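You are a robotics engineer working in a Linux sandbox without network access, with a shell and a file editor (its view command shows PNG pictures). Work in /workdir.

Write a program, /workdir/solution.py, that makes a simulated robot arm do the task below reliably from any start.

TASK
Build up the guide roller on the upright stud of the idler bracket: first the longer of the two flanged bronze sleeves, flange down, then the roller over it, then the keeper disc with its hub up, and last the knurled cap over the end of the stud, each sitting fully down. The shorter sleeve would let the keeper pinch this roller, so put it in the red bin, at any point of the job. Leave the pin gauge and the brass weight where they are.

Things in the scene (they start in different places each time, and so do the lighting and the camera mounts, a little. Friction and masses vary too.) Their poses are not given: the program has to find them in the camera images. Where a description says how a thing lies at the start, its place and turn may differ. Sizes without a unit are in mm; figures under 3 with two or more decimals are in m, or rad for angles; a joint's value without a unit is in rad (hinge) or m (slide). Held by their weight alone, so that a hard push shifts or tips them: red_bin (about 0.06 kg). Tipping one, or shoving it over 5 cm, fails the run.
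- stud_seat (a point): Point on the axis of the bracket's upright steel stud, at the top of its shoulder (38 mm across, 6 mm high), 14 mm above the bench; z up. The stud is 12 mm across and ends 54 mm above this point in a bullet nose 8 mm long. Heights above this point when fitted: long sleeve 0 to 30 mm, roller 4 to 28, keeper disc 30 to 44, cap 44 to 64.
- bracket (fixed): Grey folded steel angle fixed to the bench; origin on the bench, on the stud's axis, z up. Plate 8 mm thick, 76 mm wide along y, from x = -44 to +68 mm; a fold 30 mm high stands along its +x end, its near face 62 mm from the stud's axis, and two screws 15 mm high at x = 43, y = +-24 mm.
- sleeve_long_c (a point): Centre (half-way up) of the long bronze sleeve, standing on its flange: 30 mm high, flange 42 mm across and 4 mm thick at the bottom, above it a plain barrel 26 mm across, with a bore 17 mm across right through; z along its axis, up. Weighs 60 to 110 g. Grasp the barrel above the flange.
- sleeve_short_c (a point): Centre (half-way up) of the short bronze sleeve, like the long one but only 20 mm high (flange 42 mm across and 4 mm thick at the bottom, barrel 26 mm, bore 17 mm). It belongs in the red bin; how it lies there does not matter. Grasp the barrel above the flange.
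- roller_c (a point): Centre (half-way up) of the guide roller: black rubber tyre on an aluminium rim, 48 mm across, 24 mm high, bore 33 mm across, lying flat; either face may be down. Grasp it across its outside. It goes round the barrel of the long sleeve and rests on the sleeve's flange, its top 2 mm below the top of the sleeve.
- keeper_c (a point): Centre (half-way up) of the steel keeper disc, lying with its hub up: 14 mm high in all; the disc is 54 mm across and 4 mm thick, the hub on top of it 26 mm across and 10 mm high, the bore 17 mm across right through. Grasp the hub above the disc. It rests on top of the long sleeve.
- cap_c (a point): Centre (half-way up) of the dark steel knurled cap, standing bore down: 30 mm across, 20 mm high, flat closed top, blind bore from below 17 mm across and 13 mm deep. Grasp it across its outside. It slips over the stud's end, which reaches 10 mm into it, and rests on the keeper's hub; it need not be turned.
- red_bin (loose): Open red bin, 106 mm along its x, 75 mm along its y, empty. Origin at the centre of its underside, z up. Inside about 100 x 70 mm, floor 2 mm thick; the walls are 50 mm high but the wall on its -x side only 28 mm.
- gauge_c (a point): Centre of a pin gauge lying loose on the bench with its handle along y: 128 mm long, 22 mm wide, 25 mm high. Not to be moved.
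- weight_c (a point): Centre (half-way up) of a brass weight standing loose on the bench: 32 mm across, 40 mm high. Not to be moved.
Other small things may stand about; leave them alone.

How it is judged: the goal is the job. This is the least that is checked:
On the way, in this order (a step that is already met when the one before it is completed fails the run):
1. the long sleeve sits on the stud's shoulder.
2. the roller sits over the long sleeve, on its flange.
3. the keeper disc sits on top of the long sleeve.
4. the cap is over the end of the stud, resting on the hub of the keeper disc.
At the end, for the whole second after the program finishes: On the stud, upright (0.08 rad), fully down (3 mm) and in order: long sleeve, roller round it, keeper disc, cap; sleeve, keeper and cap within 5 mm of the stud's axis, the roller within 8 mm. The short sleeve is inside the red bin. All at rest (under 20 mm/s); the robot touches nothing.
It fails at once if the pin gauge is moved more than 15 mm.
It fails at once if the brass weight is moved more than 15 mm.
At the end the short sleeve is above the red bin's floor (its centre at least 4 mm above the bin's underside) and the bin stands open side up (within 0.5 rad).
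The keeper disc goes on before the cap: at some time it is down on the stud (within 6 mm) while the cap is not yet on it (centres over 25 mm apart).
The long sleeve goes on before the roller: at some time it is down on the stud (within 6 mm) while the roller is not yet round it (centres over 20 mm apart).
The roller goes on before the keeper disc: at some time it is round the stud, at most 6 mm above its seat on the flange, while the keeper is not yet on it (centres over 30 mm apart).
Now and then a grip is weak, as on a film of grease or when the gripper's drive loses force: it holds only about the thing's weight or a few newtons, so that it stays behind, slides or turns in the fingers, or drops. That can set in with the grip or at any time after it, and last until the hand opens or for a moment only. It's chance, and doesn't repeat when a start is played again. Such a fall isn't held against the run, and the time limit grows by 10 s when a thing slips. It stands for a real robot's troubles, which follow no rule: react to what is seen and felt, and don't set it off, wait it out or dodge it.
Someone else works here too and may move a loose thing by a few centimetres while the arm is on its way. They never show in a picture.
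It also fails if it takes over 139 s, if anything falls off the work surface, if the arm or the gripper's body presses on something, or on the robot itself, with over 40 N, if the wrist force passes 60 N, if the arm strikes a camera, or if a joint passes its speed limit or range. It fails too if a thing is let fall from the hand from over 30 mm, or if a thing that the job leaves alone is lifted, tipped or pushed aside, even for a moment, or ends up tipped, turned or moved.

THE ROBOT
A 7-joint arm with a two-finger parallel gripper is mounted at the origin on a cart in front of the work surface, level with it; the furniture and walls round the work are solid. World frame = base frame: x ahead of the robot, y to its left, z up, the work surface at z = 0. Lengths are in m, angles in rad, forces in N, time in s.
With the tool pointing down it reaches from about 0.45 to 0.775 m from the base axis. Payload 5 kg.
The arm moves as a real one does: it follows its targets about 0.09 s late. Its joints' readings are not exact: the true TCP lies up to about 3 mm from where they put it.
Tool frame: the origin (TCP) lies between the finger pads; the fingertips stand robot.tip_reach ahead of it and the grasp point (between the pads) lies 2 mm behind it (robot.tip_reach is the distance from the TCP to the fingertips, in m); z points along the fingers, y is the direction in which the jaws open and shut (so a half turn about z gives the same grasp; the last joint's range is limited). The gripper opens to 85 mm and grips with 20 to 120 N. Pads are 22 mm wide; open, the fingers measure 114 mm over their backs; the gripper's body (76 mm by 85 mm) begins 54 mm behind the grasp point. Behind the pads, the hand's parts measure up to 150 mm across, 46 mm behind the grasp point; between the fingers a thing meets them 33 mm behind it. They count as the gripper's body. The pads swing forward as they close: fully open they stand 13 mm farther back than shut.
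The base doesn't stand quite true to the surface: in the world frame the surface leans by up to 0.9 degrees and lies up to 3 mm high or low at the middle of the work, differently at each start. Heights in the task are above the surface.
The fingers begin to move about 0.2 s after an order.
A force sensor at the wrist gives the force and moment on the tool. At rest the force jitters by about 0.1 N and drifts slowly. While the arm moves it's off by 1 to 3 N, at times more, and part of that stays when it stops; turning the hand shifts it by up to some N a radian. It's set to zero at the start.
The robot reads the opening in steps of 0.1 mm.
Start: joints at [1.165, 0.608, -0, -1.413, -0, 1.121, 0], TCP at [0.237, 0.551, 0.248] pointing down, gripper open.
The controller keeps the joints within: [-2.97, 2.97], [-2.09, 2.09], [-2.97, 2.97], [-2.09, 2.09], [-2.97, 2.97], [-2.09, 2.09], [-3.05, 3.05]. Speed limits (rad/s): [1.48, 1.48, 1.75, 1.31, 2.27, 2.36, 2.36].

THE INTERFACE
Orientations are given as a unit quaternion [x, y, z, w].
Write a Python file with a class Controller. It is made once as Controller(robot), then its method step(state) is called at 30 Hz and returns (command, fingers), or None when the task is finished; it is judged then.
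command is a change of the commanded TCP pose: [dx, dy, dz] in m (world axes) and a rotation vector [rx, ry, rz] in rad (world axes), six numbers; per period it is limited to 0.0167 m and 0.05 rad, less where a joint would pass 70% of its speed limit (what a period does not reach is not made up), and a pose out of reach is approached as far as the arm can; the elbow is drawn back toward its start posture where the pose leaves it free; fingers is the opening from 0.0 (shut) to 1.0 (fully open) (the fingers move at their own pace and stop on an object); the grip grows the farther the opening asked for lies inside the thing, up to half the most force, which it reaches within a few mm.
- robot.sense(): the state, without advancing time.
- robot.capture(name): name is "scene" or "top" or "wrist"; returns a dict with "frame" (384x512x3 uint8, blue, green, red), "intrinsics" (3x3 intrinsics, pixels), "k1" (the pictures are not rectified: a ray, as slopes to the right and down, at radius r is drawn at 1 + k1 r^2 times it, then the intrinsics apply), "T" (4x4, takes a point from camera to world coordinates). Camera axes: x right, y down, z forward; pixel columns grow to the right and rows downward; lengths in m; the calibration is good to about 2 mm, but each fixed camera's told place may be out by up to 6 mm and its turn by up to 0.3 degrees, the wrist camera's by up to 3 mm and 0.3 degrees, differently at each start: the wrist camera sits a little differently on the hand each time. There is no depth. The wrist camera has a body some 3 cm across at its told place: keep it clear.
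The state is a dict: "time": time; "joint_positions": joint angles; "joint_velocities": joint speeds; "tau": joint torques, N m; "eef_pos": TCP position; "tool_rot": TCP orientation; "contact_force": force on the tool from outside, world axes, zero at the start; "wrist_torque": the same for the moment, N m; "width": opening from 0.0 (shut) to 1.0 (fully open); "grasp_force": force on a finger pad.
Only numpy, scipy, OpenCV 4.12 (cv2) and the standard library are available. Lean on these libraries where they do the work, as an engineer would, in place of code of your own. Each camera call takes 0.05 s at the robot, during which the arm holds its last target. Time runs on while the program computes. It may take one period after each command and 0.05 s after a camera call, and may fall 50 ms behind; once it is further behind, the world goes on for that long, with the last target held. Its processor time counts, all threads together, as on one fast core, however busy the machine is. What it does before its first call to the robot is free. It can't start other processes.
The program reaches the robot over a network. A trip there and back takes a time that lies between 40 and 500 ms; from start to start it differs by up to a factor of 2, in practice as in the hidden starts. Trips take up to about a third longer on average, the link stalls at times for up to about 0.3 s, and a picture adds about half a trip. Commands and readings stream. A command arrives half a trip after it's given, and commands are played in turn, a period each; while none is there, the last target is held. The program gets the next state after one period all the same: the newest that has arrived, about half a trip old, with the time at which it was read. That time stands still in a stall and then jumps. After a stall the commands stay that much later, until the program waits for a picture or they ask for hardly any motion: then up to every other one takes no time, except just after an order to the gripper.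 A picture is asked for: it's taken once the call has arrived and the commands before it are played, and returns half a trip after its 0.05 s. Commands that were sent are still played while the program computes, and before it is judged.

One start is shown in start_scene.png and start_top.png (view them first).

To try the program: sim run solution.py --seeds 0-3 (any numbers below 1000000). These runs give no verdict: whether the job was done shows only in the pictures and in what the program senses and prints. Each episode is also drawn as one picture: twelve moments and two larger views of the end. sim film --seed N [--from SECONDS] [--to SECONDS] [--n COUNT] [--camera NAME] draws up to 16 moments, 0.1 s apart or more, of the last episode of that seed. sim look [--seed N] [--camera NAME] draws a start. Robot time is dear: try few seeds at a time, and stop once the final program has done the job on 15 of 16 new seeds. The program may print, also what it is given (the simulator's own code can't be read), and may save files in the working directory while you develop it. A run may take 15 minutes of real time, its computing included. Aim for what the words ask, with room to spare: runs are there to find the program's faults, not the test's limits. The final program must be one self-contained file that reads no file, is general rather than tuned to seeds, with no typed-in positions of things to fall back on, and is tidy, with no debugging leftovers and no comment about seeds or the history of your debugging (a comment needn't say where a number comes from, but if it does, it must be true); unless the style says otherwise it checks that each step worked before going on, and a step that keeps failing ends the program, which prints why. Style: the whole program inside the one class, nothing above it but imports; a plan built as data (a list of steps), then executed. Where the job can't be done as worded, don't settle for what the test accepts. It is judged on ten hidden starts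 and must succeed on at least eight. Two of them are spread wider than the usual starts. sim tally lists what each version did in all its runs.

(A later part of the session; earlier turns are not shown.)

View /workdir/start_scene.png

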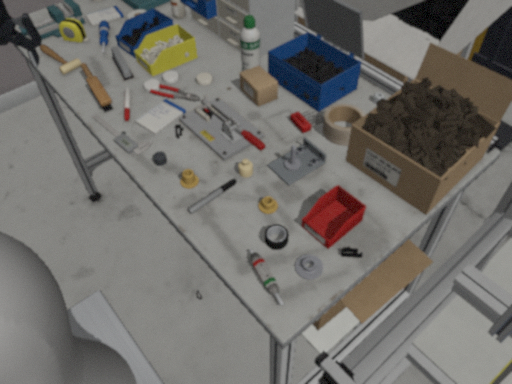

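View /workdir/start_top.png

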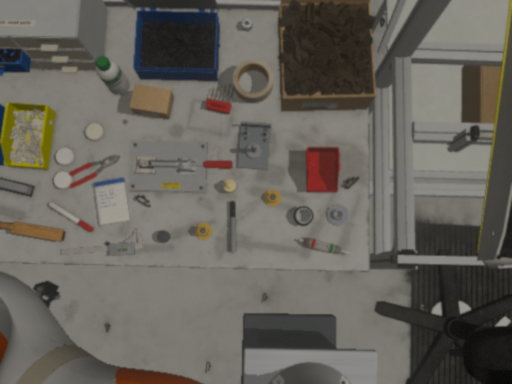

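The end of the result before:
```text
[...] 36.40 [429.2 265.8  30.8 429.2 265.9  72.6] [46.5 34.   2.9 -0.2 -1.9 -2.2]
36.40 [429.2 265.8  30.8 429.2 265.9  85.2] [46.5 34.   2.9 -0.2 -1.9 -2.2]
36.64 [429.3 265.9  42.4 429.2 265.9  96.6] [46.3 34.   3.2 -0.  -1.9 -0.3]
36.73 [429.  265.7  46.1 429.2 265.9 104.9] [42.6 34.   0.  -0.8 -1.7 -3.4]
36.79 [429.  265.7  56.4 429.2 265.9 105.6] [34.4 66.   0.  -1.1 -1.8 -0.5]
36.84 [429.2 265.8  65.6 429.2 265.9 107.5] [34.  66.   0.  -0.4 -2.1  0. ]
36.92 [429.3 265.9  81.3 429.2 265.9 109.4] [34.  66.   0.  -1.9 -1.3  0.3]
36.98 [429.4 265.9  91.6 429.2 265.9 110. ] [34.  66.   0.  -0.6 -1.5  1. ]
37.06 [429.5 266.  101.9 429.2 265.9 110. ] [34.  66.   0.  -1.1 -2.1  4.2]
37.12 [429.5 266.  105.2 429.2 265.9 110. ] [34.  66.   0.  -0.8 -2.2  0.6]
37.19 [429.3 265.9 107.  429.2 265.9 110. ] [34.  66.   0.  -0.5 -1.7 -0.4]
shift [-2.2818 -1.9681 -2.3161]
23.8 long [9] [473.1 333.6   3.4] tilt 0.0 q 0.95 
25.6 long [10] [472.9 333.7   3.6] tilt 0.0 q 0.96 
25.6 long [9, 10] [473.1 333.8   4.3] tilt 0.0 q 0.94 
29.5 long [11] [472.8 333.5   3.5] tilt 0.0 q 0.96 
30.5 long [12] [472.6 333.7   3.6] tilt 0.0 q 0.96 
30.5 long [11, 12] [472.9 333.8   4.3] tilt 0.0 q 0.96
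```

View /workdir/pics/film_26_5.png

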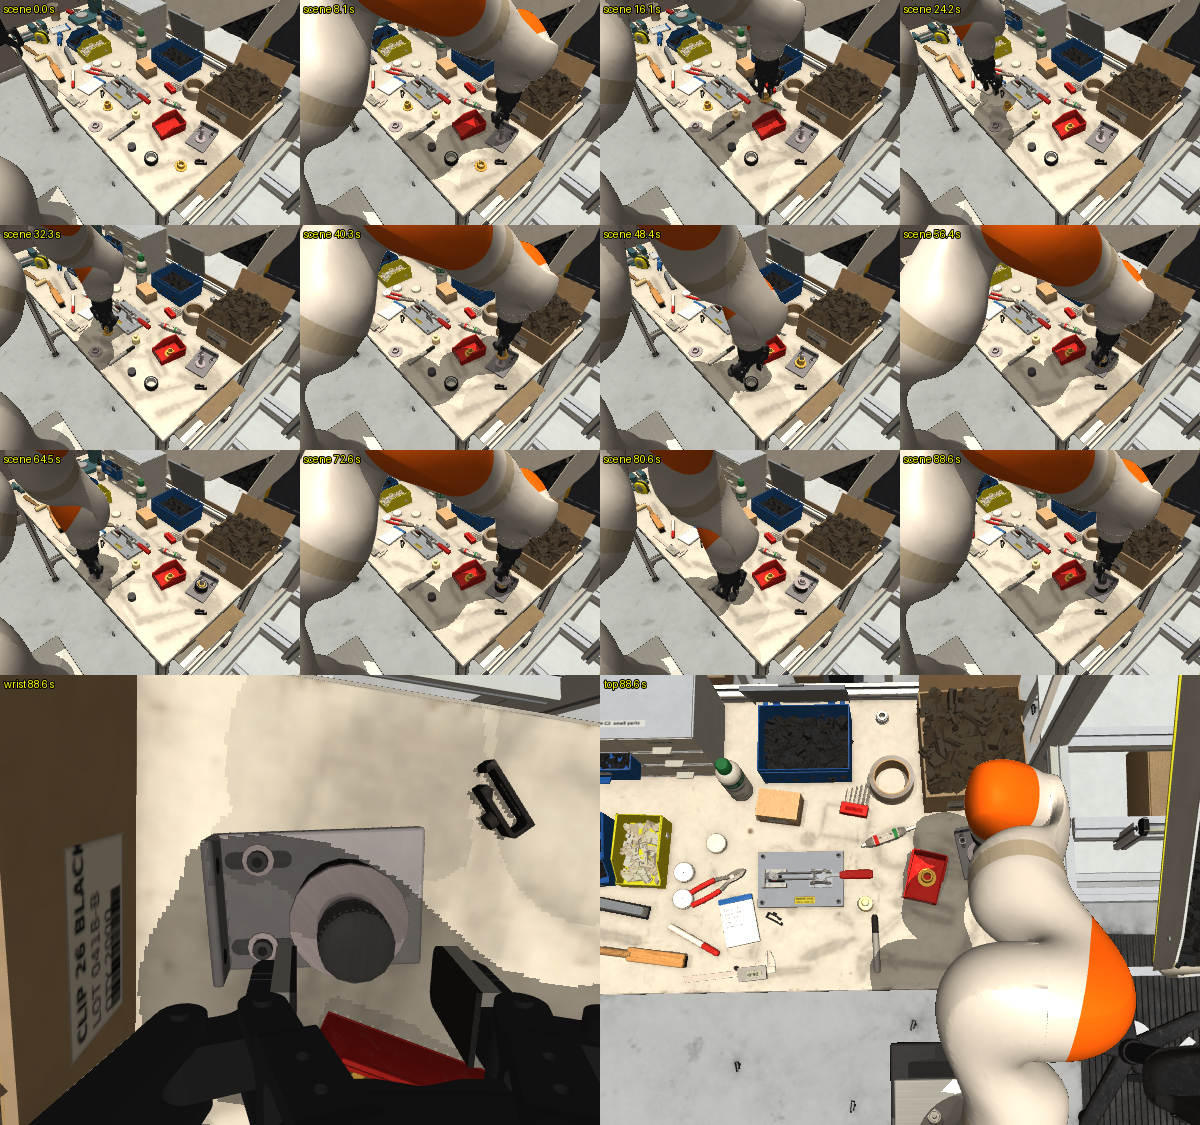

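```bash
cd /workdir; cp solution.py v1.py; cat > solution.py <<'E'
from types import SimpleNamespace

import cv2
import numpy as np
from scipy.ndimage import maximum_filter
from scipy.optimize import least_squares
from scipy.spatial import cKDTree
from scipy.spatial.transform import Rotation


class Controller:
    """Builds the guide roller on its stud and puts the short sleeve in the bin.

    The fixed cameras give rough places; the wrist camera gives exact ones, by fitting the edges
    of the known shapes. Steps are generators that yield one command per period. A pose is a 4x4
    matrix; a thing's origin is the centre of its underside.
    """

    class Failed(Exception):
        """An attempt at a step did not work."""

    # Shapes in mm. Rings are (outer radius, inner radius, bottom, top), widest first, with the
    # radii as they show on the faceted, chamfered parts; boxes are (x0, x1, y0, y1, bottom, top).
    STUD = [(18.6, 0, 8, 14), (5.9, 0, 14, 62)]
    SHAPES = {
        "long": dict(colour="bronze", rings=[(20.7, 8.5, 0, 4), (12.7, 8.5, 4, 30)]),
        "short": dict(colour="bronze", rings=[(20.7, 8.5, 0, 4), (12.7, 8.5, 4, 20)]),
        "roller": dict(colour="dark", rings=[(23.5, 19, 0, 24), (19, 16.5, 0, 24)]),
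        "keeper": dict(colour="grey", rings=[(26.6, 8.5, 0, 4), (12.7, 8.5, 4, 14)]),
        "cap": dict(colour="dark", rings=[(14.7, 8.5, 0, 13), (14.7, 0, 13, 20)]),
        "stud": dict(colour="grey", rings=STUD),
        "bracket": dict(colour="grey", rings=STUD,
                        boxes=[(-44, 68, -38, 38, 0, 8), (62, 68, -38, 38, 8, 30)]),
        "bin": dict(colour="red",
                    boxes=[(-50, 50, -35, 35, 0, 2), (50, 53, -37, 37, 0, 50), (-53, -50, -37, 37, 0, 28),
                           (-10, 53, 35, 37.5, 0, 50), (-10, 53, -37.5, -35, 0, 50)],
                    lines=[((-53, y, 28), (-10, y, 50)) for y in (-37, 37)]),
        # The ends of the fully open pads, in the tool frame.
        "pads": dict(lines=[((7.7, s * 43.5, 4), (7.7, s * 48.5, 4)) for s in (-1, 1)]
                     + [((4, s * 43.2, 4), (-9, s * 43.2, 4)) for s in (-1, 1)]),
    }
    # width: where it is gripped; tips: height of the fingertips above its underside;
    # tilts: the ways it can come to rest after a fall, in degrees from upright.
    PARTS = {
        "long": SimpleNamespace(width=0.026, tips=0.014, height=0.030, radius=0.021, tilts=(107, 180)),
        "short": SimpleNamespace(width=0.026, tips=0.008, height=0.020, radius=0.021, tilts=(116, 180)),
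        "roller": SimpleNamespace(width=0.048, tips=0.008, height=0.024, radius=0.024, tilts=(90,)),
        "keeper": SimpleNamespace(width=0.026, tips=0.006, height=0.014, radius=0.027, tilts=(180,)),
        "cap": SimpleNamespace(width=0.030, tips=0.005, height=0.020, radius=0.015, tilts=(90, 180)),
    }
    PERIOD = 1 / 30
    STROKE = 0.085
    SPEED_LIMITS = np.array([1.48, 1.48, 1.31, 2.27, 2.36, 2.36])   # all joints but the third
    YAWS = np.radians(np.arange(-120, 60, 15))
    AREA = (0.31, 0.76, -0.17, 0.48)    # x and y range of the bench that the arm can serve
    STUD_TOP = 0.068
    CARRY = 0.082       # underside of a carried part above the bench
    TRAVEL = 0.110      # TCP height of the empty hand
    CREEP = 0.0055      # speed at which the stiff arm may meet something
    FIRM = 20           # least pad force of a sound grip
    TOPPLED = 0.45      # tilt beyond which a part has to be stood up
    GOOD_FIT = 0.58     # share of a shape's edges that must be found
    ATTEMPTS = 5

    def __init__(self, robot):
        cv2.setNumThreads(1)
        self.robot = robot
        # seat: height of the fitted part's underside above the bench; around: what it goes over.
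        self.plan = [
            (self.survey, {}),
            (self.measure_stud, {}),
            (self.discard, dict(name="short")),
            (self.mount, dict(name="long", seat=0.014, around="stud")),
            (self.mount, dict(name="roller", seat=0.018, around="long")),
            (self.mount, dict(name="keeper", seat=0.044, around="stud")),
            (self.mount, dict(name="cap", seat=0.058, around="stud")),
        ]
        self.state = None
        self.target = None              # commanded TCP pose
        self.fingers = 1.0
        self.camera = None              # told pose of the wrist camera in the tool frame
        self.camera_shift = np.zeros(3)
        self.poses = {}                 # where each thing was last seen
        self.clutter = None             # places on the bench taken by other things
        self.spots = {}                 # where each part stood: clear bench of known height
        self.upset = set()              # parts that may lie any way up
        self.fitted = []
        self.held = None
        self.script = self.execute()

    def step(self, state):
        self.state = state
        if self.target is None:
            self.target = self.tool()
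        command = next(self.script, None)
        return None if command is None else (command, self.fingers)

    def execute(self):
        for action, arguments in self.plan:
            label = f"{action.__name__} {arguments.get('name', '')}".strip()
            for _ in range(self.ATTEMPTS):
                try:
                    yield from action(**arguments)
                    break
                except self.Failed as reason:
                    self.say(f"{label}: {reason}")
            else:
                self.say(f"stopping: {label} failed {self.ATTEMPTS} times")
                return
            self.say(f"{label}: done")

    def say(self, text):
        print(f"{self.state['time']:6.1f} s  {text}")

    # ---------------------------------------------------------------- steps

    def survey(self):
        """Find everything roughly in the two fixed cameras."""
        yield from self.command(np.zeros(6))
        views = [self.picture("top"), self.picture("scene")]
        self.poses = {}
        for name in ("bin", "bracket", "long", "short", "roller", "cap", "keeper"):
            if name in self.PARTS:
                found = self.scan(name, views, [self.pose()], self.AREA, 0.003)
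            else:
                turns = [self.pose(turn=(0, 0, a)) for a in np.arange(-0.75, 0.76, 0.15)]
                found = self.scan(name, views[:1], turns, self.AREA, 0.005)
            if not found:
                raise self.Failed(f"cannot find the {name}")
            self.poses[name] = found[0]
        cells = self.cells(self.AREA, 0.004, 0.012)
        taken = self.sample(views[0].tensor, self.project(views[0], cells))[..., :2].sum(-1) > 0.06 ** 2
        for name, pose in self.poses.items():
            x, y, _ = np.moveaxis(self.apply(np.linalg.inv(pose), cells), -1, 0)
            if name in self.PARTS:
                taken &= np.hypot(x, y) > self.PARTS[name].radius + 0.01
            else:
                taken &= (x < -0.058) | (x > 0.074) | (np.abs(y) > 0.048)
        self.clutter = cells[taken][:, :2]

    def measure_stud(self):
        """Calibrate the wrist camera on the pads and triangulate the stud."""
        rough = self.poses["bracket"]
        yaw = self.heading(rough) - np.pi / 2
        views = []
        for offset in ((-0.03, 0.05, 0.125), (0, 0, 0.10)):
            yield from self.move(self.over(rough[:3, 3], yaw, offset))
            views.append(self.picture("wrist"))
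        self.calibrate(views)
        guess = self.match("stud", views[0], [rough], 0.03)[0]
        stud = self.fit("stud", views, guess, free_size=True)
        if stud.quality < self.GOOD_FIT:
            raise self.Failed("the stud is not where the top camera saw it")
        error = stud.pose[:3, 3] - rough[:3, 3]
        self.clutter += error[:2]
        for pose in self.poses.values():
            pose[:3, 3] += error
        self.poses["stud"] = stud.pose

    def discard(self, name):
        """Put a part in the bin, with the jaws along the bin's length."""
        if not self.held:
            yield from self.locate(name)
            inner = self.apply(np.linalg.inv(self.poses["bin"]), self.centre(name))
            if (np.abs(inner) < (0.05, 0.035, 0.025)).all():
                return
            yield from self.take(name, lean=0)
        box = self.poses["bin"]
        yield from self.move(self.over(box[:3, 3], self.heading(box) - np.pi / 2, (-0.03, 0, 0.17)))
        view = self.picture("wrist")
        self.measure_grip(view)
        hand = self.hand(view) + [(self.SHAPES[name], view.tool @ self.held.grip)]
        turns = [box @ self.pose(turn=(0, 0, a)) for a in np.arange(-0.3, 0.31, 0.1)]
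        guess = self.match("bin", view, turns, 0.06, hand, 0.003)[0]
        seen = self.fit("bin", [view], guess, [(0, 0, 1)], hand, slack=0.001)
        if seen.quality < 0.3:
            raise self.Failed("the bin is not in sight")
        box = self.poses["bin"] = seen.pose
        yaw = self.heading(box) - np.pi / 2
        shifts = self.grid(0.005, 0.005)
        options = [(self.resting(self.apply(box, shift + (0, 0, 0.008)), yaw, 0), 5 * np.linalg.norm(shift))
                   for shift in shifts]
        yield from self.put(self.safest(options, self.held.width + 0.008), 0.008)
        yield from self.move(self.raised(0.13))
        view = self.picture("wrist")
        floor = self.apply(box, self.grid(0.033, 0.002) * (1.45, 1, 1) + (0, 0, 0.008))
        if self.sample(view.colours["bronze"], self.project(view, floor)[None]).mean() < 0.08:
            raise self.Failed("it is not in the bin")

    def mount(self, name, seat, around):
        """Thread a part over the stud, set it on its seat and check that it sits there."""
        stud = self.poses["stud"]
        place = self.pose((*self.poses[around][:2, 3], stud[2, 3] + seat))
        yaw = self.heading(stud) - np.pi / 2
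        for _ in range(self.ATTEMPTS):
            if self.held:
                break
            yield from self.locate(name)
            if self.seated(self.poses[name], place):
                self.fitted.append(name)
                return
            toppled = self.tilt(self.poses[name]) > self.TOPPLED
            yield from self.take(name, lean=55 if name == "keeper" else 40)
            if toppled:
                self.say(f"standing the {name} up")
                yield from self.set_down()
        if not self.held:
            raise self.Failed("it will not stand up")
        yield from self.move(self.aligned(place, yaw, self.CARRY - seat))
        if not self.measure_grip(self.picture("wrist")) or abs(self.pitch()) > self.TOPPLED:
            yield from self.set_down()
            raise self.Failed("it has turned in the fingers")
        yield from self.move(self.aligned(place, yaw, self.STUD_TOP + 0.005 - seat))
        # Creep where a misplaced bore would first touch, and onto the seat.
        entry = self.STUD_TOP - 0.004 - seat if around == "stud" else 0.026
        down = self.aligned(place, yaw, 0)[2, 3]
        for height, speed in ((entry + 0.003, 0.04), (entry - 0.004, self.CREEP),
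                              (0.004, 0.04), (0.001, self.CREEP)):
            if not (yield from self.lower(down + height, speed)):
                self.measure_grip(self.picture("wrist"))
                if (self.tool() @ self.held.grip)[2, 3] < place[2, 3] + 0.005:
                    break
                yield from self.move(self.raised(down + self.CARRY - seat))
                raise self.Failed("it caught on the way down")
        yield from self.release(0.016)
        yield from self.move(self.over(place[:3, 3], yaw, (0, 0, self.TRAVEL + seat / 3)))
        view = self.picture("wrist")
        others = self.hand(view) + self.stack()
        seen = self.fit(name, [view], self.match(name, view, [place], 0.006, others, 0.001)[0], others=others)
        if seen.quality < self.GOOD_FIT or not self.seated(seen.pose, place):
            raise self.Failed("it is not on its seat")
        seen.pose[2, 3] = place[2, 3]
        self.poses[name] = self.fit(name, [view], seen.pose, others=others, slack=0.0001).pose
        self.fitted.append(name)

    def seated(self, pose, place):
        off = pose[:3, 3] - place[:3, 3]
        return np.hypot(*off[:2]) < 0.006 and abs(off[2]) < 0.004 and self.tilt(pose) < 0.12

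    # ---------------------------------------------------------------- finding a part

    def locate(self, name):
        """Triangulate a part from two wrist views, looking farther afield if it is not there."""
        part = self.PARTS[name]
        self.fingers = (part.width + 0.018) / self.STROKE
        yield from self.move(self.raised(self.TRAVEL), settle=False)
        for _ in range(self.ATTEMPTS):
            expected = self.centre(name)
            yaw = self.heading(self.grasp(name, 0)[0])
            height = self.TRAVEL + max(0, expected[2] - 0.025)
            sides = [self.over(expected, yaw, (-0.03, y, height)) for y in (0.05, -0.045)]
            yield from self.move(min(sides, key=lambda tool: abs(np.hypot(*tool[:2, 3]) - 0.58)))
            first = self.picture("wrist")
            if not self.identify(name, first, 0.054):
                yield from self.search(name)
                continue
            if name == "short" and self.mistaken_sleeves(first):
                continue
            seen, glimpse = self.centre(name), self.poses[name]
            if np.linalg.norm(seen[:2] - expected[:2]) > 0.035:
                continue
            yield from self.move(self.over(seen, yaw, (0, 0, height - 0.025)))
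            second = self.picture("wrist")
            if not self.identify(name, second, 0.012) or np.linalg.norm((self.centre(name) - seen)[:2]) > 0.005:
                continue
            guesses = [self.poses[name]]
            if name in self.upset:
                guesses += [glimpse, self.flipped(name, self.poses[name])]
            self.poses[name] = self.best_fit(name, [first, second], guesses, free_size=True).pose
            if name not in self.upset:
                self.spots[name] = self.poses[name][:3, 3]
            return
        raise self.Failed("cannot get a steady look at it")

    def mistaken_sleeves(self, view):
        """Swap the two sleeves' places if the one in view is really the long one."""
        if "short" in self.upset:
            return False
        fits = [self.fit(name, [view], self.match(name, view, [self.poses["short"]], 0.006)[0],
                         slack=0.002) for name in ("short", "long")]
        if fits[1].quality <= fits[0].quality:
            return False
        self.poses["short"], self.poses["long"] = self.poses["long"], fits[1].pose
        return True

    def search(self, name):
        """Look for a lost part from higher up, first where it was last seen, then over the bench."""
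        self.say(f"searching for the {name}")
        last = self.centre(name)
        x0, x1, y0, y1 = self.AREA
        stations = [np.array([x, y, 0]) for x in (x0 + 0.17, x1 - 0.17) for y in np.linspace(y0 + 0.12, y1 - 0.12, 3)]
        stations.sort(key=lambda station: np.linalg.norm(station - last))
        for station in [last] + stations:
            yield from self.move(self.over(station, -np.pi / 2, (0.01, 0.02, 0.25)))
            if self.identify(name, self.picture("wrist"), 0.17, station):
                return
        raise self.Failed("it is nowhere on the bench")

    def identify(self, name, view, reach, middle=None):
        """Find a part in a wrist view, within a reach of where it is expected."""
        x, y, _ = self.centre(name) if middle is None else middle
        area = (x - reach, x + reach, y - reach, y + reach)
        pitch = 0.0015 if reach < 0.1 and name not in self.upset else 0.002
        guesses = self.scan(name, [view], self.stances(name, x, y), area, pitch)[:4]
        stud = self.poses["stud"]
        if name in self.upset and np.hypot(x - stud[0, 3], y - stud[1, 3]) < reach + 0.01:
            perches = [stud @ self.pose((0, 0, z)) for z in np.arange(0.014, self.STUD_TOP, 0.004)]
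            guesses += self.match(name, view, perches, 0.008, self.stack())[:2]
        seen = self.best_fit(name, [view], guesses)
        if seen is not None:
            self.poses[name] = seen.pose
        return seen is not None

    def stances(self, name, x, y):
        """The ways a part may lie on the bench near a place, with its centre over the origin."""
        part = self.PARTS[name]
        known = [self.poses["stud"][:3, 3], *self.spots.values()]
        bench = min(known, key=lambda point: np.hypot(point[0] - x, point[1] - y))[2]
        turns = [self.pose()]
        for tilt in part.tilts if name in self.upset else ():
            for yaw in np.arange(0, 2 * np.pi, np.pi / 10) if tilt < 180 else (0,):
                turns.append(self.pose(turn=(0, 0, yaw)) @ self.pose(turn=(0, np.radians(tilt), 0)))
        for turn in turns:
            turn[2, 3] = bench - self.apply(turn, self.surface(self.SHAPES[name]))[:, 2].min()
            turn[:2, 3] = -turn[:2, 2] * part.height / 2
        return turns

    def best_fit(self, name, views, guesses, free_size=False):
        """The guess that explains most edges once fitted, or None if none fits."""
        axes = np.eye(3)[:0]
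        fits = []
        for guess in guesses:
            if name in self.upset:
                axes = guess[:3, :2].T
            fits.append(self.fit(name, views, guess, axes, self.stack(), free_size))
        best = max((fit for fit in fits if free_size or fit.quality > self.GOOD_FIT),
                   key=lambda fit: fit.count * (fit.quality - 0.5), default=None)
        if best and name == "roller" and best.pose[2, 2] < -0.5:
            best.pose = self.flipped(name, best.pose)
        return best

    def centre(self, name):
        return self.apply(self.poses[name], np.array([0, 0, self.PARTS[name].height / 2]))

    def flipped(self, name, pose):
        return pose @ self.pose((0, 0, self.PARTS[name].height), (np.pi, 0, 0))

    # ---------------------------------------------------------------- handling

    def grasp(self, name, lean):
        """Choose a tool pose and a width for gripping a part as it lies.

        A toppled part is gripped across its widest ring, with the hand leaning toward the part's
        top by up to `lean` degrees, so that leaning the other way stands it up.
        """
        part, pose = self.PARTS[name], self.poses[name]
        tilt, options = self.tilt(pose), []
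        if tilt < self.TOPPLED:
            width = part.width
            base = self.pose(pose[:3, 3], np.cross((0, 0, 1), pose[:3, 2]) * (tilt > 0.08))
            for yaw in self.YAWS:
                tool = base @ self.over(np.zeros(3), yaw, (0, 0, part.tips + self.tips(width)))
                options.append((tool, 0.08 * abs(yaw + np.pi / 2)))
        else:
            width = 2 * part.radius
            rings = [ring for ring in self.SHAPES[name]["rings"] if ring[0] > 900 * part.radius]
            hold = self.apply(pose, np.array([0, 0, (rings[0][2] + rings[-1][3]) / 2000]))
            floor = self.apply(pose, self.surface(self.SHAPES[name]))[:, 2].min()
            turns, along = divmod(np.arctan2(pose[1, 2], pose[0, 2]) - self.YAWS[0], np.pi)
            ways = [(along + self.YAWS[0], (-1) ** int(turns))]
            if tilt > 2.7:
                ways = [(yaw, side) for yaw in self.YAWS for side in (-1, 1)]
            for yaw, side in ways:
                for share in (1, 0.75, 0.5, 0):
                    tool = self.over(hold, yaw, (0, 0, hold[2]), side * share * np.radians(lean))
                    tool = tool @ self.pose((0, 0, 0.011 - self.tips(width)))
                    tool[2, 3] += max(0, floor + 0.004 - self.apply(tool, self.hand_points(width))[:, 2].min())
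                    options.append((tool, 0.6 * (1 - share) + 0.03 * abs(yaw + np.pi / 2)))
        return self.safest(options, width + 0.018, name), width

    def take(self, name, lean):
        """Grip a located part and lift it to carrying height."""
        pose = self.poses[name]
        grasp, width = self.grasp(name, lean)
        self.fingers = (width + 0.018) / self.STROKE
        upright = self.tilt(pose) < self.TOPPLED
        body = self.apply(pose, self.surface(self.SHAPES[name]))[:, 2]
        above = self.pose((0, 0, body.max() + 0.023 - grasp[2, 3])) @ grasp
        if np.linalg.norm(self.difference(above, self.target)[3:]) > 0.05:
            yield from self.move(self.pose((0, 0, max(0.1, self.target[2, 3]) - above[2, 3])) @ above)
        yield from self.move(above, settle=False)
        if not (yield from self.lower(grasp[2, 3], 0.05)):
            self.upset.add(name)
            raise self.Failed("the fingers met something on the way down")
        # The pads swing forward as they close, so a fast grip would ram the part into the bench.
        for opening in np.linspace(width + 0.003, width - 0.010, 11):
            self.fingers = opening / self.STROKE
            yield from self.command(np.zeros(6))
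        yield from self.await_fingers()
        self.upset.add(name)
        if abs(self.opening() - width + 0.002) > 0.005 or self.state["grasp_force"] < self.FIRM:
            self.fingers = (width + 0.018) / self.STROKE
            yield from self.await_fingers()
            raise self.Failed("no firm grip")
        grip = np.linalg.inv(grasp) @ pose
        self.held = SimpleNamespace(name=name, width=width, reading=self.opening(), grip=grip, shaken=False)
        rise = max(self.CARRY + self.poses["stud"][2, 3] - body.min(), 0.02)
        yield from self.move(self.raised(grasp[2, 3] + rise))
        if upright and (not self.measure_grip(self.picture("wrist")) or self.held.shaken):
            yield from self.set_down()
            raise self.Failed("the grip is not sound")

    def measure_grip(self, view):
        """Update the held part's pose in the tool frame; tell whether it could be seen."""
        held, hand = self.held, self.hand(view)
        middle = self.pose((0, 0, self.tips(held.width) - 0.005))
        grips = [held.grip]
        if held.shaken:
            grips = [self.pose((0, 0, slide)) @ middle @ self.pose(turn=(0, turn, 0)) @ np.linalg.inv(middle) @ held.grip
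                     for slide in (0, 0.004, 0.008, 0.012) for turn in (0, -0.25, 0.25, -0.5, 0.5)]
        guesses = self.match(held.name, view, [view.tool @ grip for grip in grips], 0.005, hand, 0.001)[:3]
        fits = [self.fit(held.name, [view], guess, [view.tool[:3, 1]], hand) for guess in guesses]
        seen = max(fits, key=lambda fit: fit.quality)
        if seen.quality < self.GOOD_FIT:
            held.shaken = True
            return False
        held.grip, held.shaken = np.linalg.inv(view.tool) @ seen.pose, self.state["grasp_force"] < self.FIRM
        return True

    def pitch(self):
        """The lean of the hand at which the held part is upright."""
        return -np.arctan2(self.held.grip[0, 2], -self.held.grip[2, 2])

    def aligned(self, place, yaw, height):
        """The tool pose that holds the part upright at a height above a place."""
        tool = self.over(place[:3, 3], yaw, (0, 0, 0), self.pitch() * (abs(self.pitch()) > 0.05))
        tool[:3, 3] = place[:3, 3] + (0, 0, height) - tool[:3, :3] @ self.held.grip[:3, 3]
        return tool

    def resting(self, point, yaw, lean):
        """The tool pose that has the held part over a point, and part and hand no lower than it."""
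        tool = self.over(np.zeros(3), yaw, (0, 0, 0), lean)
        body = self.apply(tool @ self.held.grip, self.surface(self.SHAPES[self.held.name]))
        lowest = min(body[:, 2].min(), self.apply(tool, self.hand_points(self.held.width))[:, 2].min())
        tool[:3, 3] = point - (*body[:, :2].mean(0), lowest)
        return tool

    def set_down(self):
        """Put the held part on clear bench, as nearly upright as the hand can get it."""
        options = []
        for lean in np.radians(np.arange(-55, 56, 5)):
            tilt = self.tilt(self.over(np.zeros(3), 0, (0, 0, 0), lean) @ self.held.grip)
            options.append((max(tilt, 0.3 * tilt + 0.25) + 0.5 * abs(lean) ** 3 + 0.1 * abs(lean), lean))
        leans = sorted(options)[:9:2]
        here, options = self.target, []
        for cost, lean in leans:
            for yaw in (self.heading(here), *self.YAWS):
                tool = self.resting(np.array([0, 0, 0.004]), yaw, lean)
                options += [(self.pose(spot) @ tool, cost + np.linalg.norm(spot[:2] - here[:2, 3])
                             + 0.05 * abs(yaw - self.heading(here))) for spot in self.spots.values()]
        yield from self.put(self.safest(options, self.held.width + 0.018), 0.018)

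    def put(self, tool, gap):
        """Carry the held part to above a tool pose, lower it there and let go."""
        yield from self.move(self.pose((0, 0, self.CARRY - 0.004)) @ tool)
        if (yield from self.lower(tool[2, 3] + 0.003, 0.06)):
            yield from self.lower(tool[2, 3], self.CREEP)
        if self.tool()[2, 3] > tool[2, 3] + 0.018:
            yield from self.move(self.raised(tool[2, 3] + self.CARRY))
            raise self.Failed("something is in the way")
        yield from self.release(gap)

    def release(self, gap):
        self.poses[self.held.name] = self.tool() @ self.held.grip
        self.fingers, self.held = (self.held.width + gap) / self.STROKE, None
        yield from self.await_fingers()
        yield from self.move(self.raised(self.TRAVEL), settle=False)

    def safest(self, options, opening, name=None):
        """Of (tool pose, cost) options, the reachable one with least cost and most room round it."""
        hand = self.hand_points(opening)
        if self.held:
            name = self.held.name
            hand = np.r_[hand, self.apply(self.held.grip, self.surface(self.SHAPES[name]))]
        things = [self.apply(pose, self.surface(self.SHAPES[other]))
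                  for other, pose in self.poses.items() if other != name]
        columns = [np.c_[self.clutter, np.full(len(self.clutter), z)] for z in (0.005, 0.02, 0.04, 0.06)]
        # The clutter's height is unknown: it is surely low and only perhaps tall.
        trees = ((cKDTree(np.vstack(things + columns[:2])), 2), (cKDTree(np.vstack(columns[2:])), 0.5))
        best = (np.inf, None)
        for tool, cost in sorted(options, key=lambda option: option[1]):
            if cost < best[0]:
                points = self.apply(tool, hand)
                for tree, weight in trees:
                    cost += weight * (1 - min(tree.query(points, distance_upper_bound=0.02)[0].min(), 0.02) / 0.02) ** 2
                cost += 10 * (not self.reachable(tool))
                best = min(best, (cost, tool), key=lambda option: option[0])
        return best[1]

    # ---------------------------------------------------------------- motion

    def tool(self):
        return self.pose(self.state["eef_pos"], Rotation.from_quat(self.state["tool_rot"]).as_rotvec())

    def opening(self):
        return self.state["width"] * self.STROKE

    def tips(self, opening):
        """How far the fingertips stand ahead of the TCP at an opening."""
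        return self.robot.tip_reach - 0.013 * (opening / self.STROKE) ** 3

    def over(self, point, yaw, offset, lean=0):
        """A downward tool pose, offset along its own x and y from a point, at a world height."""
        tool = self.pose(point, (0, 0, yaw)) @ self.pose(turn=(np.pi, 0, 0))
        tool[:3, 3] = (*self.apply(tool, np.array(offset))[:2], offset[2])
        return tool @ self.pose(turn=(0, -lean, 0))

    def raised(self, height):
        return self.pose((0, 0, max(0, height - self.target[2, 3]))) @ self.target

    def joints(self, tool):
        """The joint angles, but for the third, that reach a tool pose with the elbow straight up."""
        upper, fore = 0.42, 0.40
        wrist = tool[:3, 3] - 0.282 * tool[:3, 2] - (0, 0, 0.36)
        span = min(np.linalg.norm(wrist), upper + fore - 0.001)
        swing, slope = np.arctan2(wrist[1], wrist[0]), np.arctan2(np.hypot(*wrist[:2]), wrist[2])
        shoulder = slope - np.arccos((span ** 2 + upper ** 2 - fore ** 2) / (2 * span * upper))
        elbow = np.arccos((span ** 2 - upper ** 2 - fore ** 2) / (2 * upper * fore))
        forearm = Rotation.from_euler("ZY", (swing, shoulder + elbow))
        flange = Rotation.from_matrix(tool[:3, :3] * (-1, -1, 1))
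        return np.r_[swing, shoulder, elbow, (forearm.inv() * flange).as_euler("ZYZ")]

    def reachable(self, tool):
        _, shoulder, elbow, roll, bend, twist = self.joints(tool)
        return shoulder < 1.9 and 0.3 < elbow < 2.07 and abs(roll) < 2.2 and 0.35 < bend < 2.0 and abs(twist) < 2.95

    def command(self, change):
        """Send one change of the commanded pose, and keep watch on the grip."""
        self.target = self.shifted(self.target, change)
        yield change
        if self.held:
            self.held.shaken |= self.state["grasp_force"] < self.FIRM
            if self.opening() < self.held.reading - 0.0035 and self.state["grasp_force"] < 1:
                name, grip, self.held = self.held.name, self.held.grip, None
                self.poses[name] = self.tool() @ grip
                raise self.Failed("it slipped from the fingers")

    def move(self, goal, settle=True):
        """Move in a straight line; what the joint limits withheld is made up in a second pass."""
        for _ in range(2):
            change = self.difference(goal, self.target)
            length, angle = np.linalg.norm(change[:3]), np.linalg.norm(change[3:])
            if length < 1e-4 and angle < 1e-3:
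                return
            path = np.unwrap([self.joints(self.shifted(self.target, change * k / 6)) for k in range(7)], axis=0)
            duration = max(length / (0.25 if self.held else 0.4), angle / 1.4, abs(change[2]) / 0.2, 0.15,
                           6 * (np.abs(np.diff(path, axis=0)) / (0.6 * self.SPEED_LIMITS)).max())
            ramp = np.hanning(int(min(0.45, 0.15 + 3 * length + angle) / self.PERIOD) + 2)[1:-1]
            profile = np.convolve(np.ones(int(duration / self.PERIOD) + 1), ramp)
            for share in profile / profile.sum():
                yield from self.command(change * share)
            if not settle or (yield from self.settle()):
                return
            self.target = self.tool()

    def settle(self):
        """Wait for the arm to come to rest; tell whether it reached the commanded pose."""
        deadline = self.state["time"] + 1.2
        while self.state["time"] < deadline:
            yield from self.command(np.zeros(6))
            error = self.difference(self.target, self.tool())
            if (np.linalg.norm(error[:3]) < 0.0003 and np.linalg.norm(error[3:]) < 0.003
                    and np.abs(self.state["joint_velocities"]).max() < 0.01):
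                return True
        return False

    def lower(self, height, speed):
        """Go straight down to a TCP height; on contact, unload and return False.

        The command never leads the arm by more than a fixed time's travel, which bounds the force
        that builds up before a contact is felt, however late the link is.
        """
        rest = self.state["contact_force"].copy()
        limit = 9 if speed > self.CREEP else 5
        deadline = self.state["time"] + 6 + 3 * abs(self.target[2, 3] - height) / speed
        while (now := self.state["eef_pos"][2]) > height + 0.0003:
            if np.linalg.norm(self.state["contact_force"] - rest) > limit or self.state["time"] > deadline:
                yield from self.command(np.array([0, 0, min(now + 0.0005 - self.target[2, 3], 0.015), 0, 0, 0]))
                yield from self.settle()
                return False
            # After a lapse of the grip the part may hang lower than was measured.
            if self.held and self.held.shaken and self.target[2, 3] < height + 0.016:
                speed = self.CREEP
            drop = min(speed * self.PERIOD, 0.18 * speed - now + self.target[2, 3], self.target[2, 3] - height)
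            yield from self.command(np.array([0, 0, -max(drop, 0), 0, 0, 0]))
        return True

    def await_fingers(self):
        """Wait until the fingers have had time to act and have stopped."""
        start = since = self.state["time"]
        last = self.opening()
        while self.state["time"] < start + 1.5:
            yield from self.command(np.zeros(6))
            if abs(self.opening() - last) > 0.0003:
                since, last = self.state["time"], self.opening()
            elif self.state["time"] > since + 0.1 and (
                    self.state["grasp_force"] > self.FIRM if self.opening() > self.fingers * self.STROKE + 0.001
                    else abs(self.opening() - self.fingers * self.STROKE) < 0.001):
                return

    # ---------------------------------------------------------------- geometry

    @staticmethod
    def pose(position=(0, 0, 0), turn=(0, 0, 0)):
        pose = np.eye(4)
        pose[:3, :3] = cv2.Rodrigues(np.array(turn, float))[0]
        pose[:3, 3] = position
        return pose

    @staticmethod
    def apply(pose, points):
        return np.einsum("ij,...j->...i", pose[:3, :3], points) + pose[:3, 3]

    @staticmethod
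    def difference(goal, start):
        turn = Rotation.from_matrix(goal[:3, :3] @ start[:3, :3].T).as_rotvec()
        return np.r_[goal[:3, 3] - start[:3, 3], turn]

    def shifted(self, pose, change):
        result = self.pose(turn=change[3:]) @ pose
        result[:3, 3] = pose[:3, 3] + change[:3]
        return result

    @staticmethod
    def heading(pose):
        """The turn about the vertical, whatever the lean about the pose's own y."""
        return np.arctan2(-pose[0, 1], pose[1, 1]) if pose[2, 2] > 0 else np.arctan2(pose[0, 1], -pose[1, 1])

    @staticmethod
    def tilt(pose):
        return np.arccos(np.clip(pose[2, 2], -1, 1))

    @staticmethod
    def cells(area, pitch, height=0.0):
        x0, x1, y0, y1 = area
        x, y = np.meshgrid(np.arange(x0, x1 + pitch / 2, pitch), np.arange(y0, y1 + pitch / 2, pitch), indexing="ij")
        return np.dstack([x, y, np.full_like(x, height)])

    def grid(self, reach, pitch):
        return self.cells((-reach, reach, -reach, reach), pitch).reshape(-1, 3)

    def stack(self):
        """The stud and what is on it, as things that may hide edges."""
        return [(self.SHAPES[name], self.poses[name]) for name in ["stud"] + self.fitted]

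    def finger_boxes(self, opening):
        """Pads, finger backs and knuckles at an opening, as boxes in the tool frame."""
        half, tip = opening * 500, self.tips(opening) * 1000
        return [(-depth, depth, *sorted((side * (half + near), side * (half + far))), -50, tip - back)
                for side in (-1, 1) for depth, near, far, back in ((11.5, 0, 9, 0), (8, 7, 15, 8), (15, 3, 33, 43))]

    def hand(self, view):
        """The fingers and the palm, as things that may hide edges."""
        return [(dict(boxes=self.finger_boxes(view.opening) + [(-14, 14, -42, 42, -60, -48)]), view.tool)]

    def hand_points(self, opening):
        """Points on the fingers, the gripper's body and the camera, in the tool frame."""
        x, y, z = self.camera[:3, 3] * 1000
        boxes = [(-38, 38, -43, 43, -130, -56), (x - 18, x + 18, y - 18, y + 18, z - 18, z + 18)]
        return self.surface(dict(boxes=self.finger_boxes(opening) + boxes))

    @staticmethod
    def surface(shape):
        """Points (m) spread over a shape, about a centimetre apart."""
        def spread(low, high):
            return np.linspace(low, high, 2 + int((high - low) / 14))

        angles = np.linspace(0, 2 * np.pi, 16, endpoint=False)
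        points = [np.c_[outer * np.cos(angles), outer * np.sin(angles), np.full(16, z)]
                  for outer, _, low, high in shape.get("rings", ()) for z in spread(low, high)]
        for box in shape.get("boxes", ()):
            points.append(np.stack(np.meshgrid(*map(spread, box[::2], box[1::2])), -1).reshape(-1, 3))
        points += [np.linspace(*line, 5) for line in shape.get("lines", ())]
        return np.vstack(points) / 1000

    @staticmethod
    def inside(shape, points):
        """Which of some points (mm) lie within a shape."""
        x, y, z = np.moveaxis(points, -1, 0)
        radius, skin = np.hypot(x, y), 0.15
        hit = np.zeros(x.shape, bool)
        for outer, inner, low, high in shape.get("rings", ()):
            hit |= (radius < outer - skin) & (radius > inner + skin) & (z > low + skin) & (z < high - skin)
        for x0, x1, y0, y1, low, high in shape.get("boxes", ()):
            hit |= ((x > x0 + skin) & (x < x1 - skin) & (y > y0 + skin) & (y < y1 - skin)
                    & (z > low + skin) & (z < high - skin))
        return hit

    def outline(self, name, view, pose, spacing, others=()):
        """Points (m) and tangents, in the thing's frame, along the edges that the camera sees."""
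        shape = self.SHAPES[name]
        rings = shape.get("rings", ())
        eye = self.apply(np.linalg.inv(pose), view.T[:3, 3]) * 1000
        points, tangents = [], []
        rims = [(ring[side], z, side) for ring in rings for side in (0, 1) if ring[side] for z in ring[2:]]
        # Rings that continue each other make no edge, nor does the stud's rounded nose.
        for radius, z in sorted({rim[:2] for rim in rims if rims.count(rim) == 1}):
            if rings is not self.STUD or z < rings[-1][3]:
                a = np.linspace(0, 2 * np.pi, int(2 * np.pi * radius / spacing), endpoint=False)
                points.append(np.c_[radius * np.cos(a), radius * np.sin(a), np.full(len(a), z)])
                tangents.append(np.c_[-np.sin(a), np.cos(a), np.zeros(len(a))])
        lines = list(shape.get("lines", ()))
        for radius, _, low, high in rings:
            if np.hypot(*eye[:2]) > 2 * radius:
                for side in (-1, 1):
                    a = np.arctan2(eye[1], eye[0]) + side * np.arccos(radius / np.hypot(*eye[:2]))
                    lines.append([(radius * np.cos(a), radius * np.sin(a), z) for z in (low, high)])
        for x0, x1, y0, y1, _, high in shape.get("boxes", ()):
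            corners = [(x0, y0, high), (x1, y0, high), (x1, y1, high), (x0, y1, high)]
            lines += [(corners[k - 1], corners[k]) for k in range(4)]
        for start, end in np.array(lines, float):
            length = np.linalg.norm(end - start)
            count = int(length / spacing)
            points.append(np.linspace(start, end, 2 * count + 1)[1::2])
            tangents.append(np.tile((end - start) / length, (count, 1)))
        points, tangents = np.vstack(points), np.vstack(tangents)
        rays = (eye - points) / np.linalg.norm(eye - points, axis=1, keepdims=True)
        path = points[:, None] + rays[:, None] * np.r_[0.7:6:0.7, 6:75:1.5][:, None]
        hidden = self.inside(shape, path).any(1)
        for other, place in others:
            if np.linalg.norm(place[:3, 3] - pose[:3, 3]) < 0.2:
                hidden |= self.inside(other, self.apply(np.linalg.inv(place) @ pose, path / 1000) * 1000).any(1)
        return points[~hidden] / 1000, tangents[~hidden]

    # ---------------------------------------------------------------- vision

    def picture(self, camera):
        """Capture a view, with its edge and colour maps."""
        shot = self.robot.capture(camera)
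        view = SimpleNamespace(T=np.array(shot["T"]), K=shot["intrinsics"], k1=shot["k1"], frame=shot["frame"])
        if camera == "wrist":
            if self.camera is None:
                self.camera = np.linalg.inv(self.tool()) @ view.T
            view.tool, view.opening = view.T @ np.linalg.inv(self.camera), self.opening()
            view.T[:3, 3] += view.tool[:3, :3] @ self.camera_shift
        return self.analyse(view, 1.5 if camera == "wrist" else 0.5)

    @staticmethod
    def analyse(view, blur):
        level = view.frame.astype(np.float32) + 12
        blue, green, red = np.moveaxis(np.log(level), -1, 0)
        grey = cv2.GaussianBlur(level.mean(2), (0, 0), 0.6)
        tint = cv2.GaussianBlur(np.dstack([red - blue, green - (red + blue) / 2]), (0, 0), 0.9)
        gain = np.dstack([1 / cv2.GaussianBlur(grey, (0, 0), 3), np.full_like(tint, 2)]) / 8
        gx, gy = (cv2.Sobel(np.dstack([grey, tint]), -1, *order) * gain for order in ((1, 0), (0, 1)))
        xx, yy, xy = (gx * gx).sum(2), (gy * gy).sum(2), (gx * gy).sum(2)
        view.tensor = np.dstack([xx, yy, xy])
        # Edge direction as a doubled angle, of the same length for faint edges as for strong ones.
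        direction = np.dstack([xx - yy, 2 * xy]) / (xx + yy + 0.012 ** 2)[..., None]
        view.edges = cv2.GaussianBlur(direction, (0, 0), blur)

        def ramp(value, low, high, percentile=50):
            bench = float(np.percentile(value[:240:4, ::4], percentile))
            return np.clip((value - bench - low) / (high - low), 0, 1)

        yellow, reddish = (red + green) / 2 - blue, red - green
        neutral = 1 - np.maximum(ramp(yellow, 0.12, 0.25), ramp(reddish, 0.15, 0.3))
        view.colours = dict(red=ramp(reddish, 0.6, 0.9), grey=neutral,
                            bronze=ramp(yellow, 0.3, 0.5) * (1 - ramp(reddish, 0.45, 0.7)),
                            dark=ramp(-np.log(grey), 0.25, 0.55, 25) * neutral)
        return view

    @staticmethod
    def project(view, points, shifts=None):
        """Pixels of world points; with shifts, one row of pixels for each shift of all points."""
        local = np.einsum("...i,ij->j...", points - view.T[:3, 3], view.T[:3, :3])
        if shifts is not None:
            moves = np.einsum("ni,ij->jn", shifts, view.T[:3, :3]).astype(np.float32, order="C")
            local = local.astype(np.float32, order="C")[:, None] + moves[..., None]
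        x, y = local[:2] / local[2]
        gain = 1 + float(view.k1) * np.minimum(x * x + y * y, 2)
        (fx, _, cx), (_, fy, cy) = view.K[:2].tolist()
        return np.stack([x * gain * fx + cx, y * gain * fy + cy], -1)

    @staticmethod
    def sample(image, pixels):
        return cv2.remap(image, pixels.astype(np.float32, copy=False), None, cv2.INTER_LINEAR)

    def normals(self, view, pose, points, tangents):
        pixels = self.project(view, self.apply(pose, points))
        along = self.project(view, self.apply(pose, points + 1e-4 * tangents)) - pixels
        return pixels, along[:, ::-1] * (-1, 1) / np.linalg.norm(along, axis=1, keepdims=True)

    def score(self, name, view, pose, shifts, spacing, others=()):
        """How well a shape's colour and edges match the picture, for each shift of a pose."""
        shape = self.SHAPES[name]
        scores = np.ones(len(shifts), np.float32)
        if "colour" in shape:
            a = np.linspace(0, 2 * np.pi, 8, endpoint=False)
            outer, inner, low, high = shape.get("rings", [(35, 0, 0, 2)])[0]
            z = low + (high - low) * (1 + pose[2, 2]) / 2
            for radius in inner + (outer - inner) * np.array([0.25, 0.75]):
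                face = self.apply(pose, np.c_[radius * np.cos(a), radius * np.sin(a), np.full(8, z)] / 1000)
                share = self.sample(view.colours[shape["colour"]], self.project(view, face, shifts)).mean(1)
                scores = np.minimum(scores, share / 0.7)
        likely = scores > 0.3
        points, tangents = self.outline(name, view, pose, spacing, others) if likely.any() else ((), ())
        if len(points) < 8:
            return np.zeros_like(scores)
        nx, ny = self.normals(view, pose, points, tangents)[1].T
        wanted = np.c_[nx * nx - ny * ny, 2 * nx * ny].ravel().astype(np.float32) / len(points)
        seen = self.sample(view.edges, self.project(view, self.apply(pose, points), shifts[likely]))
        scores[likely] *= np.einsum("nk,k->n", seen.reshape(len(seen), -1), wanted)
        return scores * likely

    def scan(self, name, views, stances, area, pitch):
        """The best place in an area for each stance of a thing, best first, clear of other things."""
        cells = self.cells(area, pitch)
        free = np.ones(cells.shape[:2], bool)
        for other, pose in self.poses.items():
            # A sleeve that has moved may stand where another thing was, but not where its twin is.
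            if other != name and ("stud" not in self.poses or {name, other} == {"long", "short"}):
                free &= np.linalg.norm(cells[..., :2] - pose[:2, 3], axis=-1) > (0.025 if other in self.PARTS else 0.05)
        # The outline depends on the angle of view, so it is renewed tile by tile.
        tiles = [np.array_split(np.arange(count), 1 + count // 75) for count in free.shape]
        found = []
        for stance in stances:
            maps = np.zeros((len(views), *free.shape))
            for view, scores in zip(views, maps):
                for window in (np.ix_(rows, columns) for rows in tiles[0] for columns in tiles[1]):
                    middle = cells[window].mean((0, 1))
                    scores[window] = self.score(name, view, self.pose(middle) @ stance, cells[window].reshape(-1, 3) - middle,
                                                2000 * pitch).reshape(free[window].shape)
            # Two fixed cameras disagree by a few cells.
            total = (maps[0] + sum(maximum_filter(scores, 11) for scores in maps[1:])) * free / len(views)
            found.append((total.max(), self.pose(cells.reshape(-1, 3)[total.argmax()]) @ stance))
        return [pose for score, pose in sorted(found, key=lambda item: -item[0]) if score > 0.15]

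    def match(self, name, view, guesses, reach, others=(), pitch=0.0015):
        """Each guessed pose moved to its best match within a reach, best first."""
        shifts = self.grid(reach, pitch)
        scores = np.array([self.score(name, view, pose, shifts, 2000 * pitch, others) for pose in guesses])
        return [self.pose(shifts[scores[k].argmax()]) @ guesses[k] for k in np.argsort(-scores.max(1))]

    def nearest_edges(self, view, pose, points, tangents, reach):
        """For each outline point, the picture's edge along its normal, within a reach in pixels."""
        pixels, normals = self.normals(view, pose, points, tangents)
        steps = np.arange(-reach - 1, reach + 1.1, 0.5)
        xx, yy, xy = np.moveaxis(self.sample(view.tensor, pixels[:, None] + normals[:, None] * steps[:, None]), -1, 0)
        nx, ny = normals[:, :1], normals[:, 1:]
        strength = np.sqrt(np.maximum(xx * nx * nx + yy * ny * ny + 2 * xy * nx * ny, 0))
        peak = (strength == maximum_filter(strength, (1, 3))) & (strength > 0.012) & (strength ** 2 > 0.8 * (xx + yy))
        merit = (peak * np.minimum(strength, 0.06) * np.exp(-(1.3 * steps / reach) ** 2))[:, 2:-2]
        index = merit.argmax(1) + 2
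        before, at, after = np.take_along_axis(strength, index[:, None] + (-2, 0, 2), 1).T
        offset = steps[index] + np.clip((before - after) / 2 / np.minimum(before - 2 * at + after, -1e-6), -0.5, 0.5)
        found = merit.any(1)
        return points[found], (pixels + normals * offset[:, None])[found], normals[found]

    def fit(self, name, views, pose, axes=(), others=(), free_size=False, slack=0.02):
        """Refine a pose on the edges in some views; give it with the count and share of edges found.

        The pose may also turn about the given axes, and its height is held within about `slack`.
        With `free_size` the shape may grow or shrink, so that depth comes from parallax.
        """
        axes, height, size = np.reshape(axes, (-1, 3)), pose[2, 3], 0

        def moved(x):
            return self.shifted(pose, np.r_[x[:3] / 1000, 0.02 * x[4:] @ axes])

        def grown(points, percent):
            return points * (1 + percent / 100 * np.array([free_size, free_size, 0]))

        def misfit(x):
            trial = moved(x)
            return np.concatenate([((self.project(view, self.apply(trial, grown(points, x[3]))) - pixels) * normals).sum(1)
                                   for view, (points, pixels, normals) in zip(views, matches)])

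        def residuals(x):
            errors = misfit(x) * 4 / reach
            robust = np.sign(errors) * np.sqrt(np.log1p(errors ** 2)) * reach / 4
            return np.r_[robust, (pose[2, 3] + x[2] / 1000 - height) / slack, size + x[3], 0.02 * x]

        for reach in (6, 4, 3, 2.5):
            if reach in (6, 3):
                outlines = [self.outline(name, view, pose, 1.2, others) for view in views]
                counts = [len(points) for points, _ in outlines]
                if min(counts) < 8:
                    return SimpleNamespace(pose=pose, quality=0, count=0)
            matches = [self.nearest_edges(view, pose, grown(points, size), tangents, reach)
                       for view, (points, tangents) in zip(views, outlines)]
            x = least_squares(residuals, np.zeros(4 + len(axes)), max_nfev=6).x
            quality = (np.abs(misfit(x)) < 1.2).sum() / sum(counts)
            pose, size = moved(x), size + x[3]
        return SimpleNamespace(pose=pose, quality=quality, count=sum(counts))

    def calibrate(self, views):
        """Correct the wrist camera's told place so that it sees the open pads where they are."""
        shifts = np.vstack([self.grid(0.004, 0.0005) + (0, 0, z) for z in np.arange(-0.004, 0.0041, 0.001)])
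        local = [SimpleNamespace(**{**vars(view), "T": np.linalg.inv(view.tool) @ view.T}) for view in views]
        scores = sum(self.score("pads", view, self.pose(), shifts, 1) for view in local)
        pads = self.fit("pads", local, self.pose(shifts[scores.argmax()]))
        if pads.quality < self.GOOD_FIT:
            raise self.Failed("the pads are not in sight")
        self.camera_shift -= pads.pose[:3, 3]
        for view in views:
            view.T[:3, 3] -= view.tool[:3, :3] @ pads.pose[:3, 3]
E
python3 - <<'E'
s=open('/workdir/devtail.py').read()
s=s.replace("p,q=super().fit(name,views,pose,*a,**k)","r=super().fit(name,views,pose,*a,**k); p,q=r.pose,r.quality").replace("bool(s.held))); return p,q","bool(s.held))); return r")
s=s.replace("if not hasattr(s,'tag'):","if not s.views: return r\n        if not hasattr(s,'tag'):")
open('/workdir/devtail.py','w').write(s)
E
cat > t6.py <<'E'
from common import *
import glob,time
from solution import Controller
class Rb:
    tip_reach=.017
    def capture(s,c): return s.d[c]
for f in sorted(glob.glob('d/fix_*')):
    r=Rb();r.d=pickle.load(open(f,'rb'));c=Controller(r);t=time.process_time();c.target=np.eye(4)
    list(c.survey());print('%.2f'%(time.process_time()-t),{k:(p[:2,3]*1e3).round().astype(int).tolist() for k,p in c.poses.items()})
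from an import load
d=load('0346c039');L=d['log']
for v in d['views'][2:12]:
    i=np.abs(L[:,0]-v.time).argmin();print(c.joints(v.tool),L[i,13:],c.heading(v.tool))
E
python3 t6.py
```

```text
0.70 {'bin': [660, -45], 'bracket': [590, 120], 'long': [556, -23], 'short': [502, 49], 'roller': [469, 328], 'cap': [499, -68], 'keeper': [394, 286]}
0.90 {'bin': [645, -5], 'bracket': [625, 110], 'long': [409, 358], 'short': [424, -23], 'roller': [427, 262], 'cap': [463, -77], 'keeper': [469, 91]}
0.88 {'bin': [640, 135], 'bracket': [635, -55], 'long': [553, 34], 'short': [463, 112], 'roller': [421, 367], 'cap': [385, 310], 'keeper': [457, 31]}
0.90 {'bin': [580, 85], 'bracket': [625, -30], 'long': [472, 334], 'short': [496, -59], 'roller': [436, 25], 'cap': [418, 109], 'keeper': [376, 280]}
0.84 {'bin': [650, -40], 'bracket': [650, 75], 'long': [553, 103], 'short': [532, -35], 'roller': [394, 349], 'cap': [451, 34], 'keeper': [421, 253]}
0.88 {'bin': [590, 0], 'bracket': [635, 150], 'long': [541, 109], 'short': [415, 370], 'roller': [442, 94], 'cap': [451, -80], 'keeper': [424, 277]}
0.88 {'bin': [615, 40], 'bracket': [620, 150], 'long': [469, 136], 'short': [454, 46], 'roller': [433, 358], 'cap': [469, -29], 'keeper': [400, 265]}
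0.88 {'bin': [545, 105], 'bracket': [635, -65], 'long': [394, 367], 'short': [499, -44], 'roller': [442, 307], 'cap': [565, 13], 'keeper': [430, 103]}
0.92 {'bin': [650, 120], 'bracket': [635, -30], 'long': [499, 13], 'short': [454, 88], 'roller': [532, 94], 'cap': [469, 259], 'keeper': [448, 349]}
0.99 {'bin': [665, -50], 'bracket': [655, 135], 'long': [529, 40], 'short': [454, 271], 'roller': [550, 136], 'cap': [460, 355], 'keeper': [442, 109]}
1.11 {'bin': [585, 115], 'bracket': [625, 10], 'long': [394, 349], 'short': [523, 22], 'roller': [466, 274], 'cap': [424, 25], 'keeper': [430, 118]}
1.06 {'bin': [650, 130], 'bracket': [660, -30], 'long': [562, 40], 'short': [385, 337], 'roller': [463, 31], 'cap': [427, 280], 'keeper': [523, -32]}
1.08 {'bin': [625, 190], 'bracket': [625, 85], 'long': [457, 49], 'short': [433, 370], 'roller': [505, 109], 'cap': [430, -29], 'keeper': [400, 286]}
1.09 {'bin': [650, 30], 'bracket': [650, 165], 'long': [547, 136], 'short': [460, 283], 'roller': [502, 28], 'cap': [481, 130], 'keeper': [388, 310]}
1.10 {'bin': [610, 20], 'bracket': [620, 145], 'long': [469, 34], 'short': [445, 316], 'roller': [448, 127], 'cap': [361, 259], 'keeper': [466, -89]}
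0.95 {'bin': [620, 40], 'bracket': [615, 165], 'long': [451, 37], 'short': [415, 301], 'roller': [499, -17], 'cap': [487, -89], 'keeper': [382, 370]}
[-0.0137  0.7164  1.5946  0.      0.8307  1.4071] [ 0.2026  0.7384 -0.3116 -1.5945  0.2776  0.8526  1.2043] -1.4208373351649148
[-0.048   0.854   1.4045 -0.      0.883   1.3728] [ 0.047   0.8588 -0.151  -1.4045  0.1471  0.8892  1.2756] -1.4207941076190638
[-0.0202  0.6564  1.7652  0.      0.72    1.027 ] [-0.0324  0.6557  0.0162 -1.765  -0.0149  0.7209  1.039 ] -1.047254230594756
[-0.1235  0.6765  1.8237 -0.      0.6414  0.9239] [-0.1331  0.6758  0.0124 -1.8237 -0.013   0.6424  0.9344] -1.0473304859344974
[-0.1235  0.6368  1.8229  0.      0.6819  0.9237] [-0.1279  0.636   0.0056 -1.8228 -0.0053  0.6826  0.928 ] -1.0472127798984265
[0.2053 0.7121 1.459  0.     0.9705 2.0761] [ 0.2767  0.7141 -0.1088 -1.4588  0.0861  0.9734  2.0166] -1.870814108551846
[0.1389 0.7475 1.5177 0.     0.8763 1.9515] [ 0.1491  0.7469 -0.0151 -1.5176  0.0134  0.8769  1.942 ] -1.812607599006728
[0.712  0.7318 1.6159 0.0001 0.7939 0.4501] [ 0.5377  0.7458  0.2482 -1.6159 -0.2324  0.809   0.6217] 0.26181949811860655
[0.6142 0.796  1.5744 0.     0.7712 0.3524] [ 0.5249  0.7994  0.1294 -1.5744 -0.1325  0.7763  0.4484] 0.2617760121091709
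[0.7071 0.7369 1.6058 0.     0.7988 0.4453] [ 0.6805  0.7366  0.0379 -1.6058 -0.0355  0.7999  0.4715] 0.2617838029727001
```

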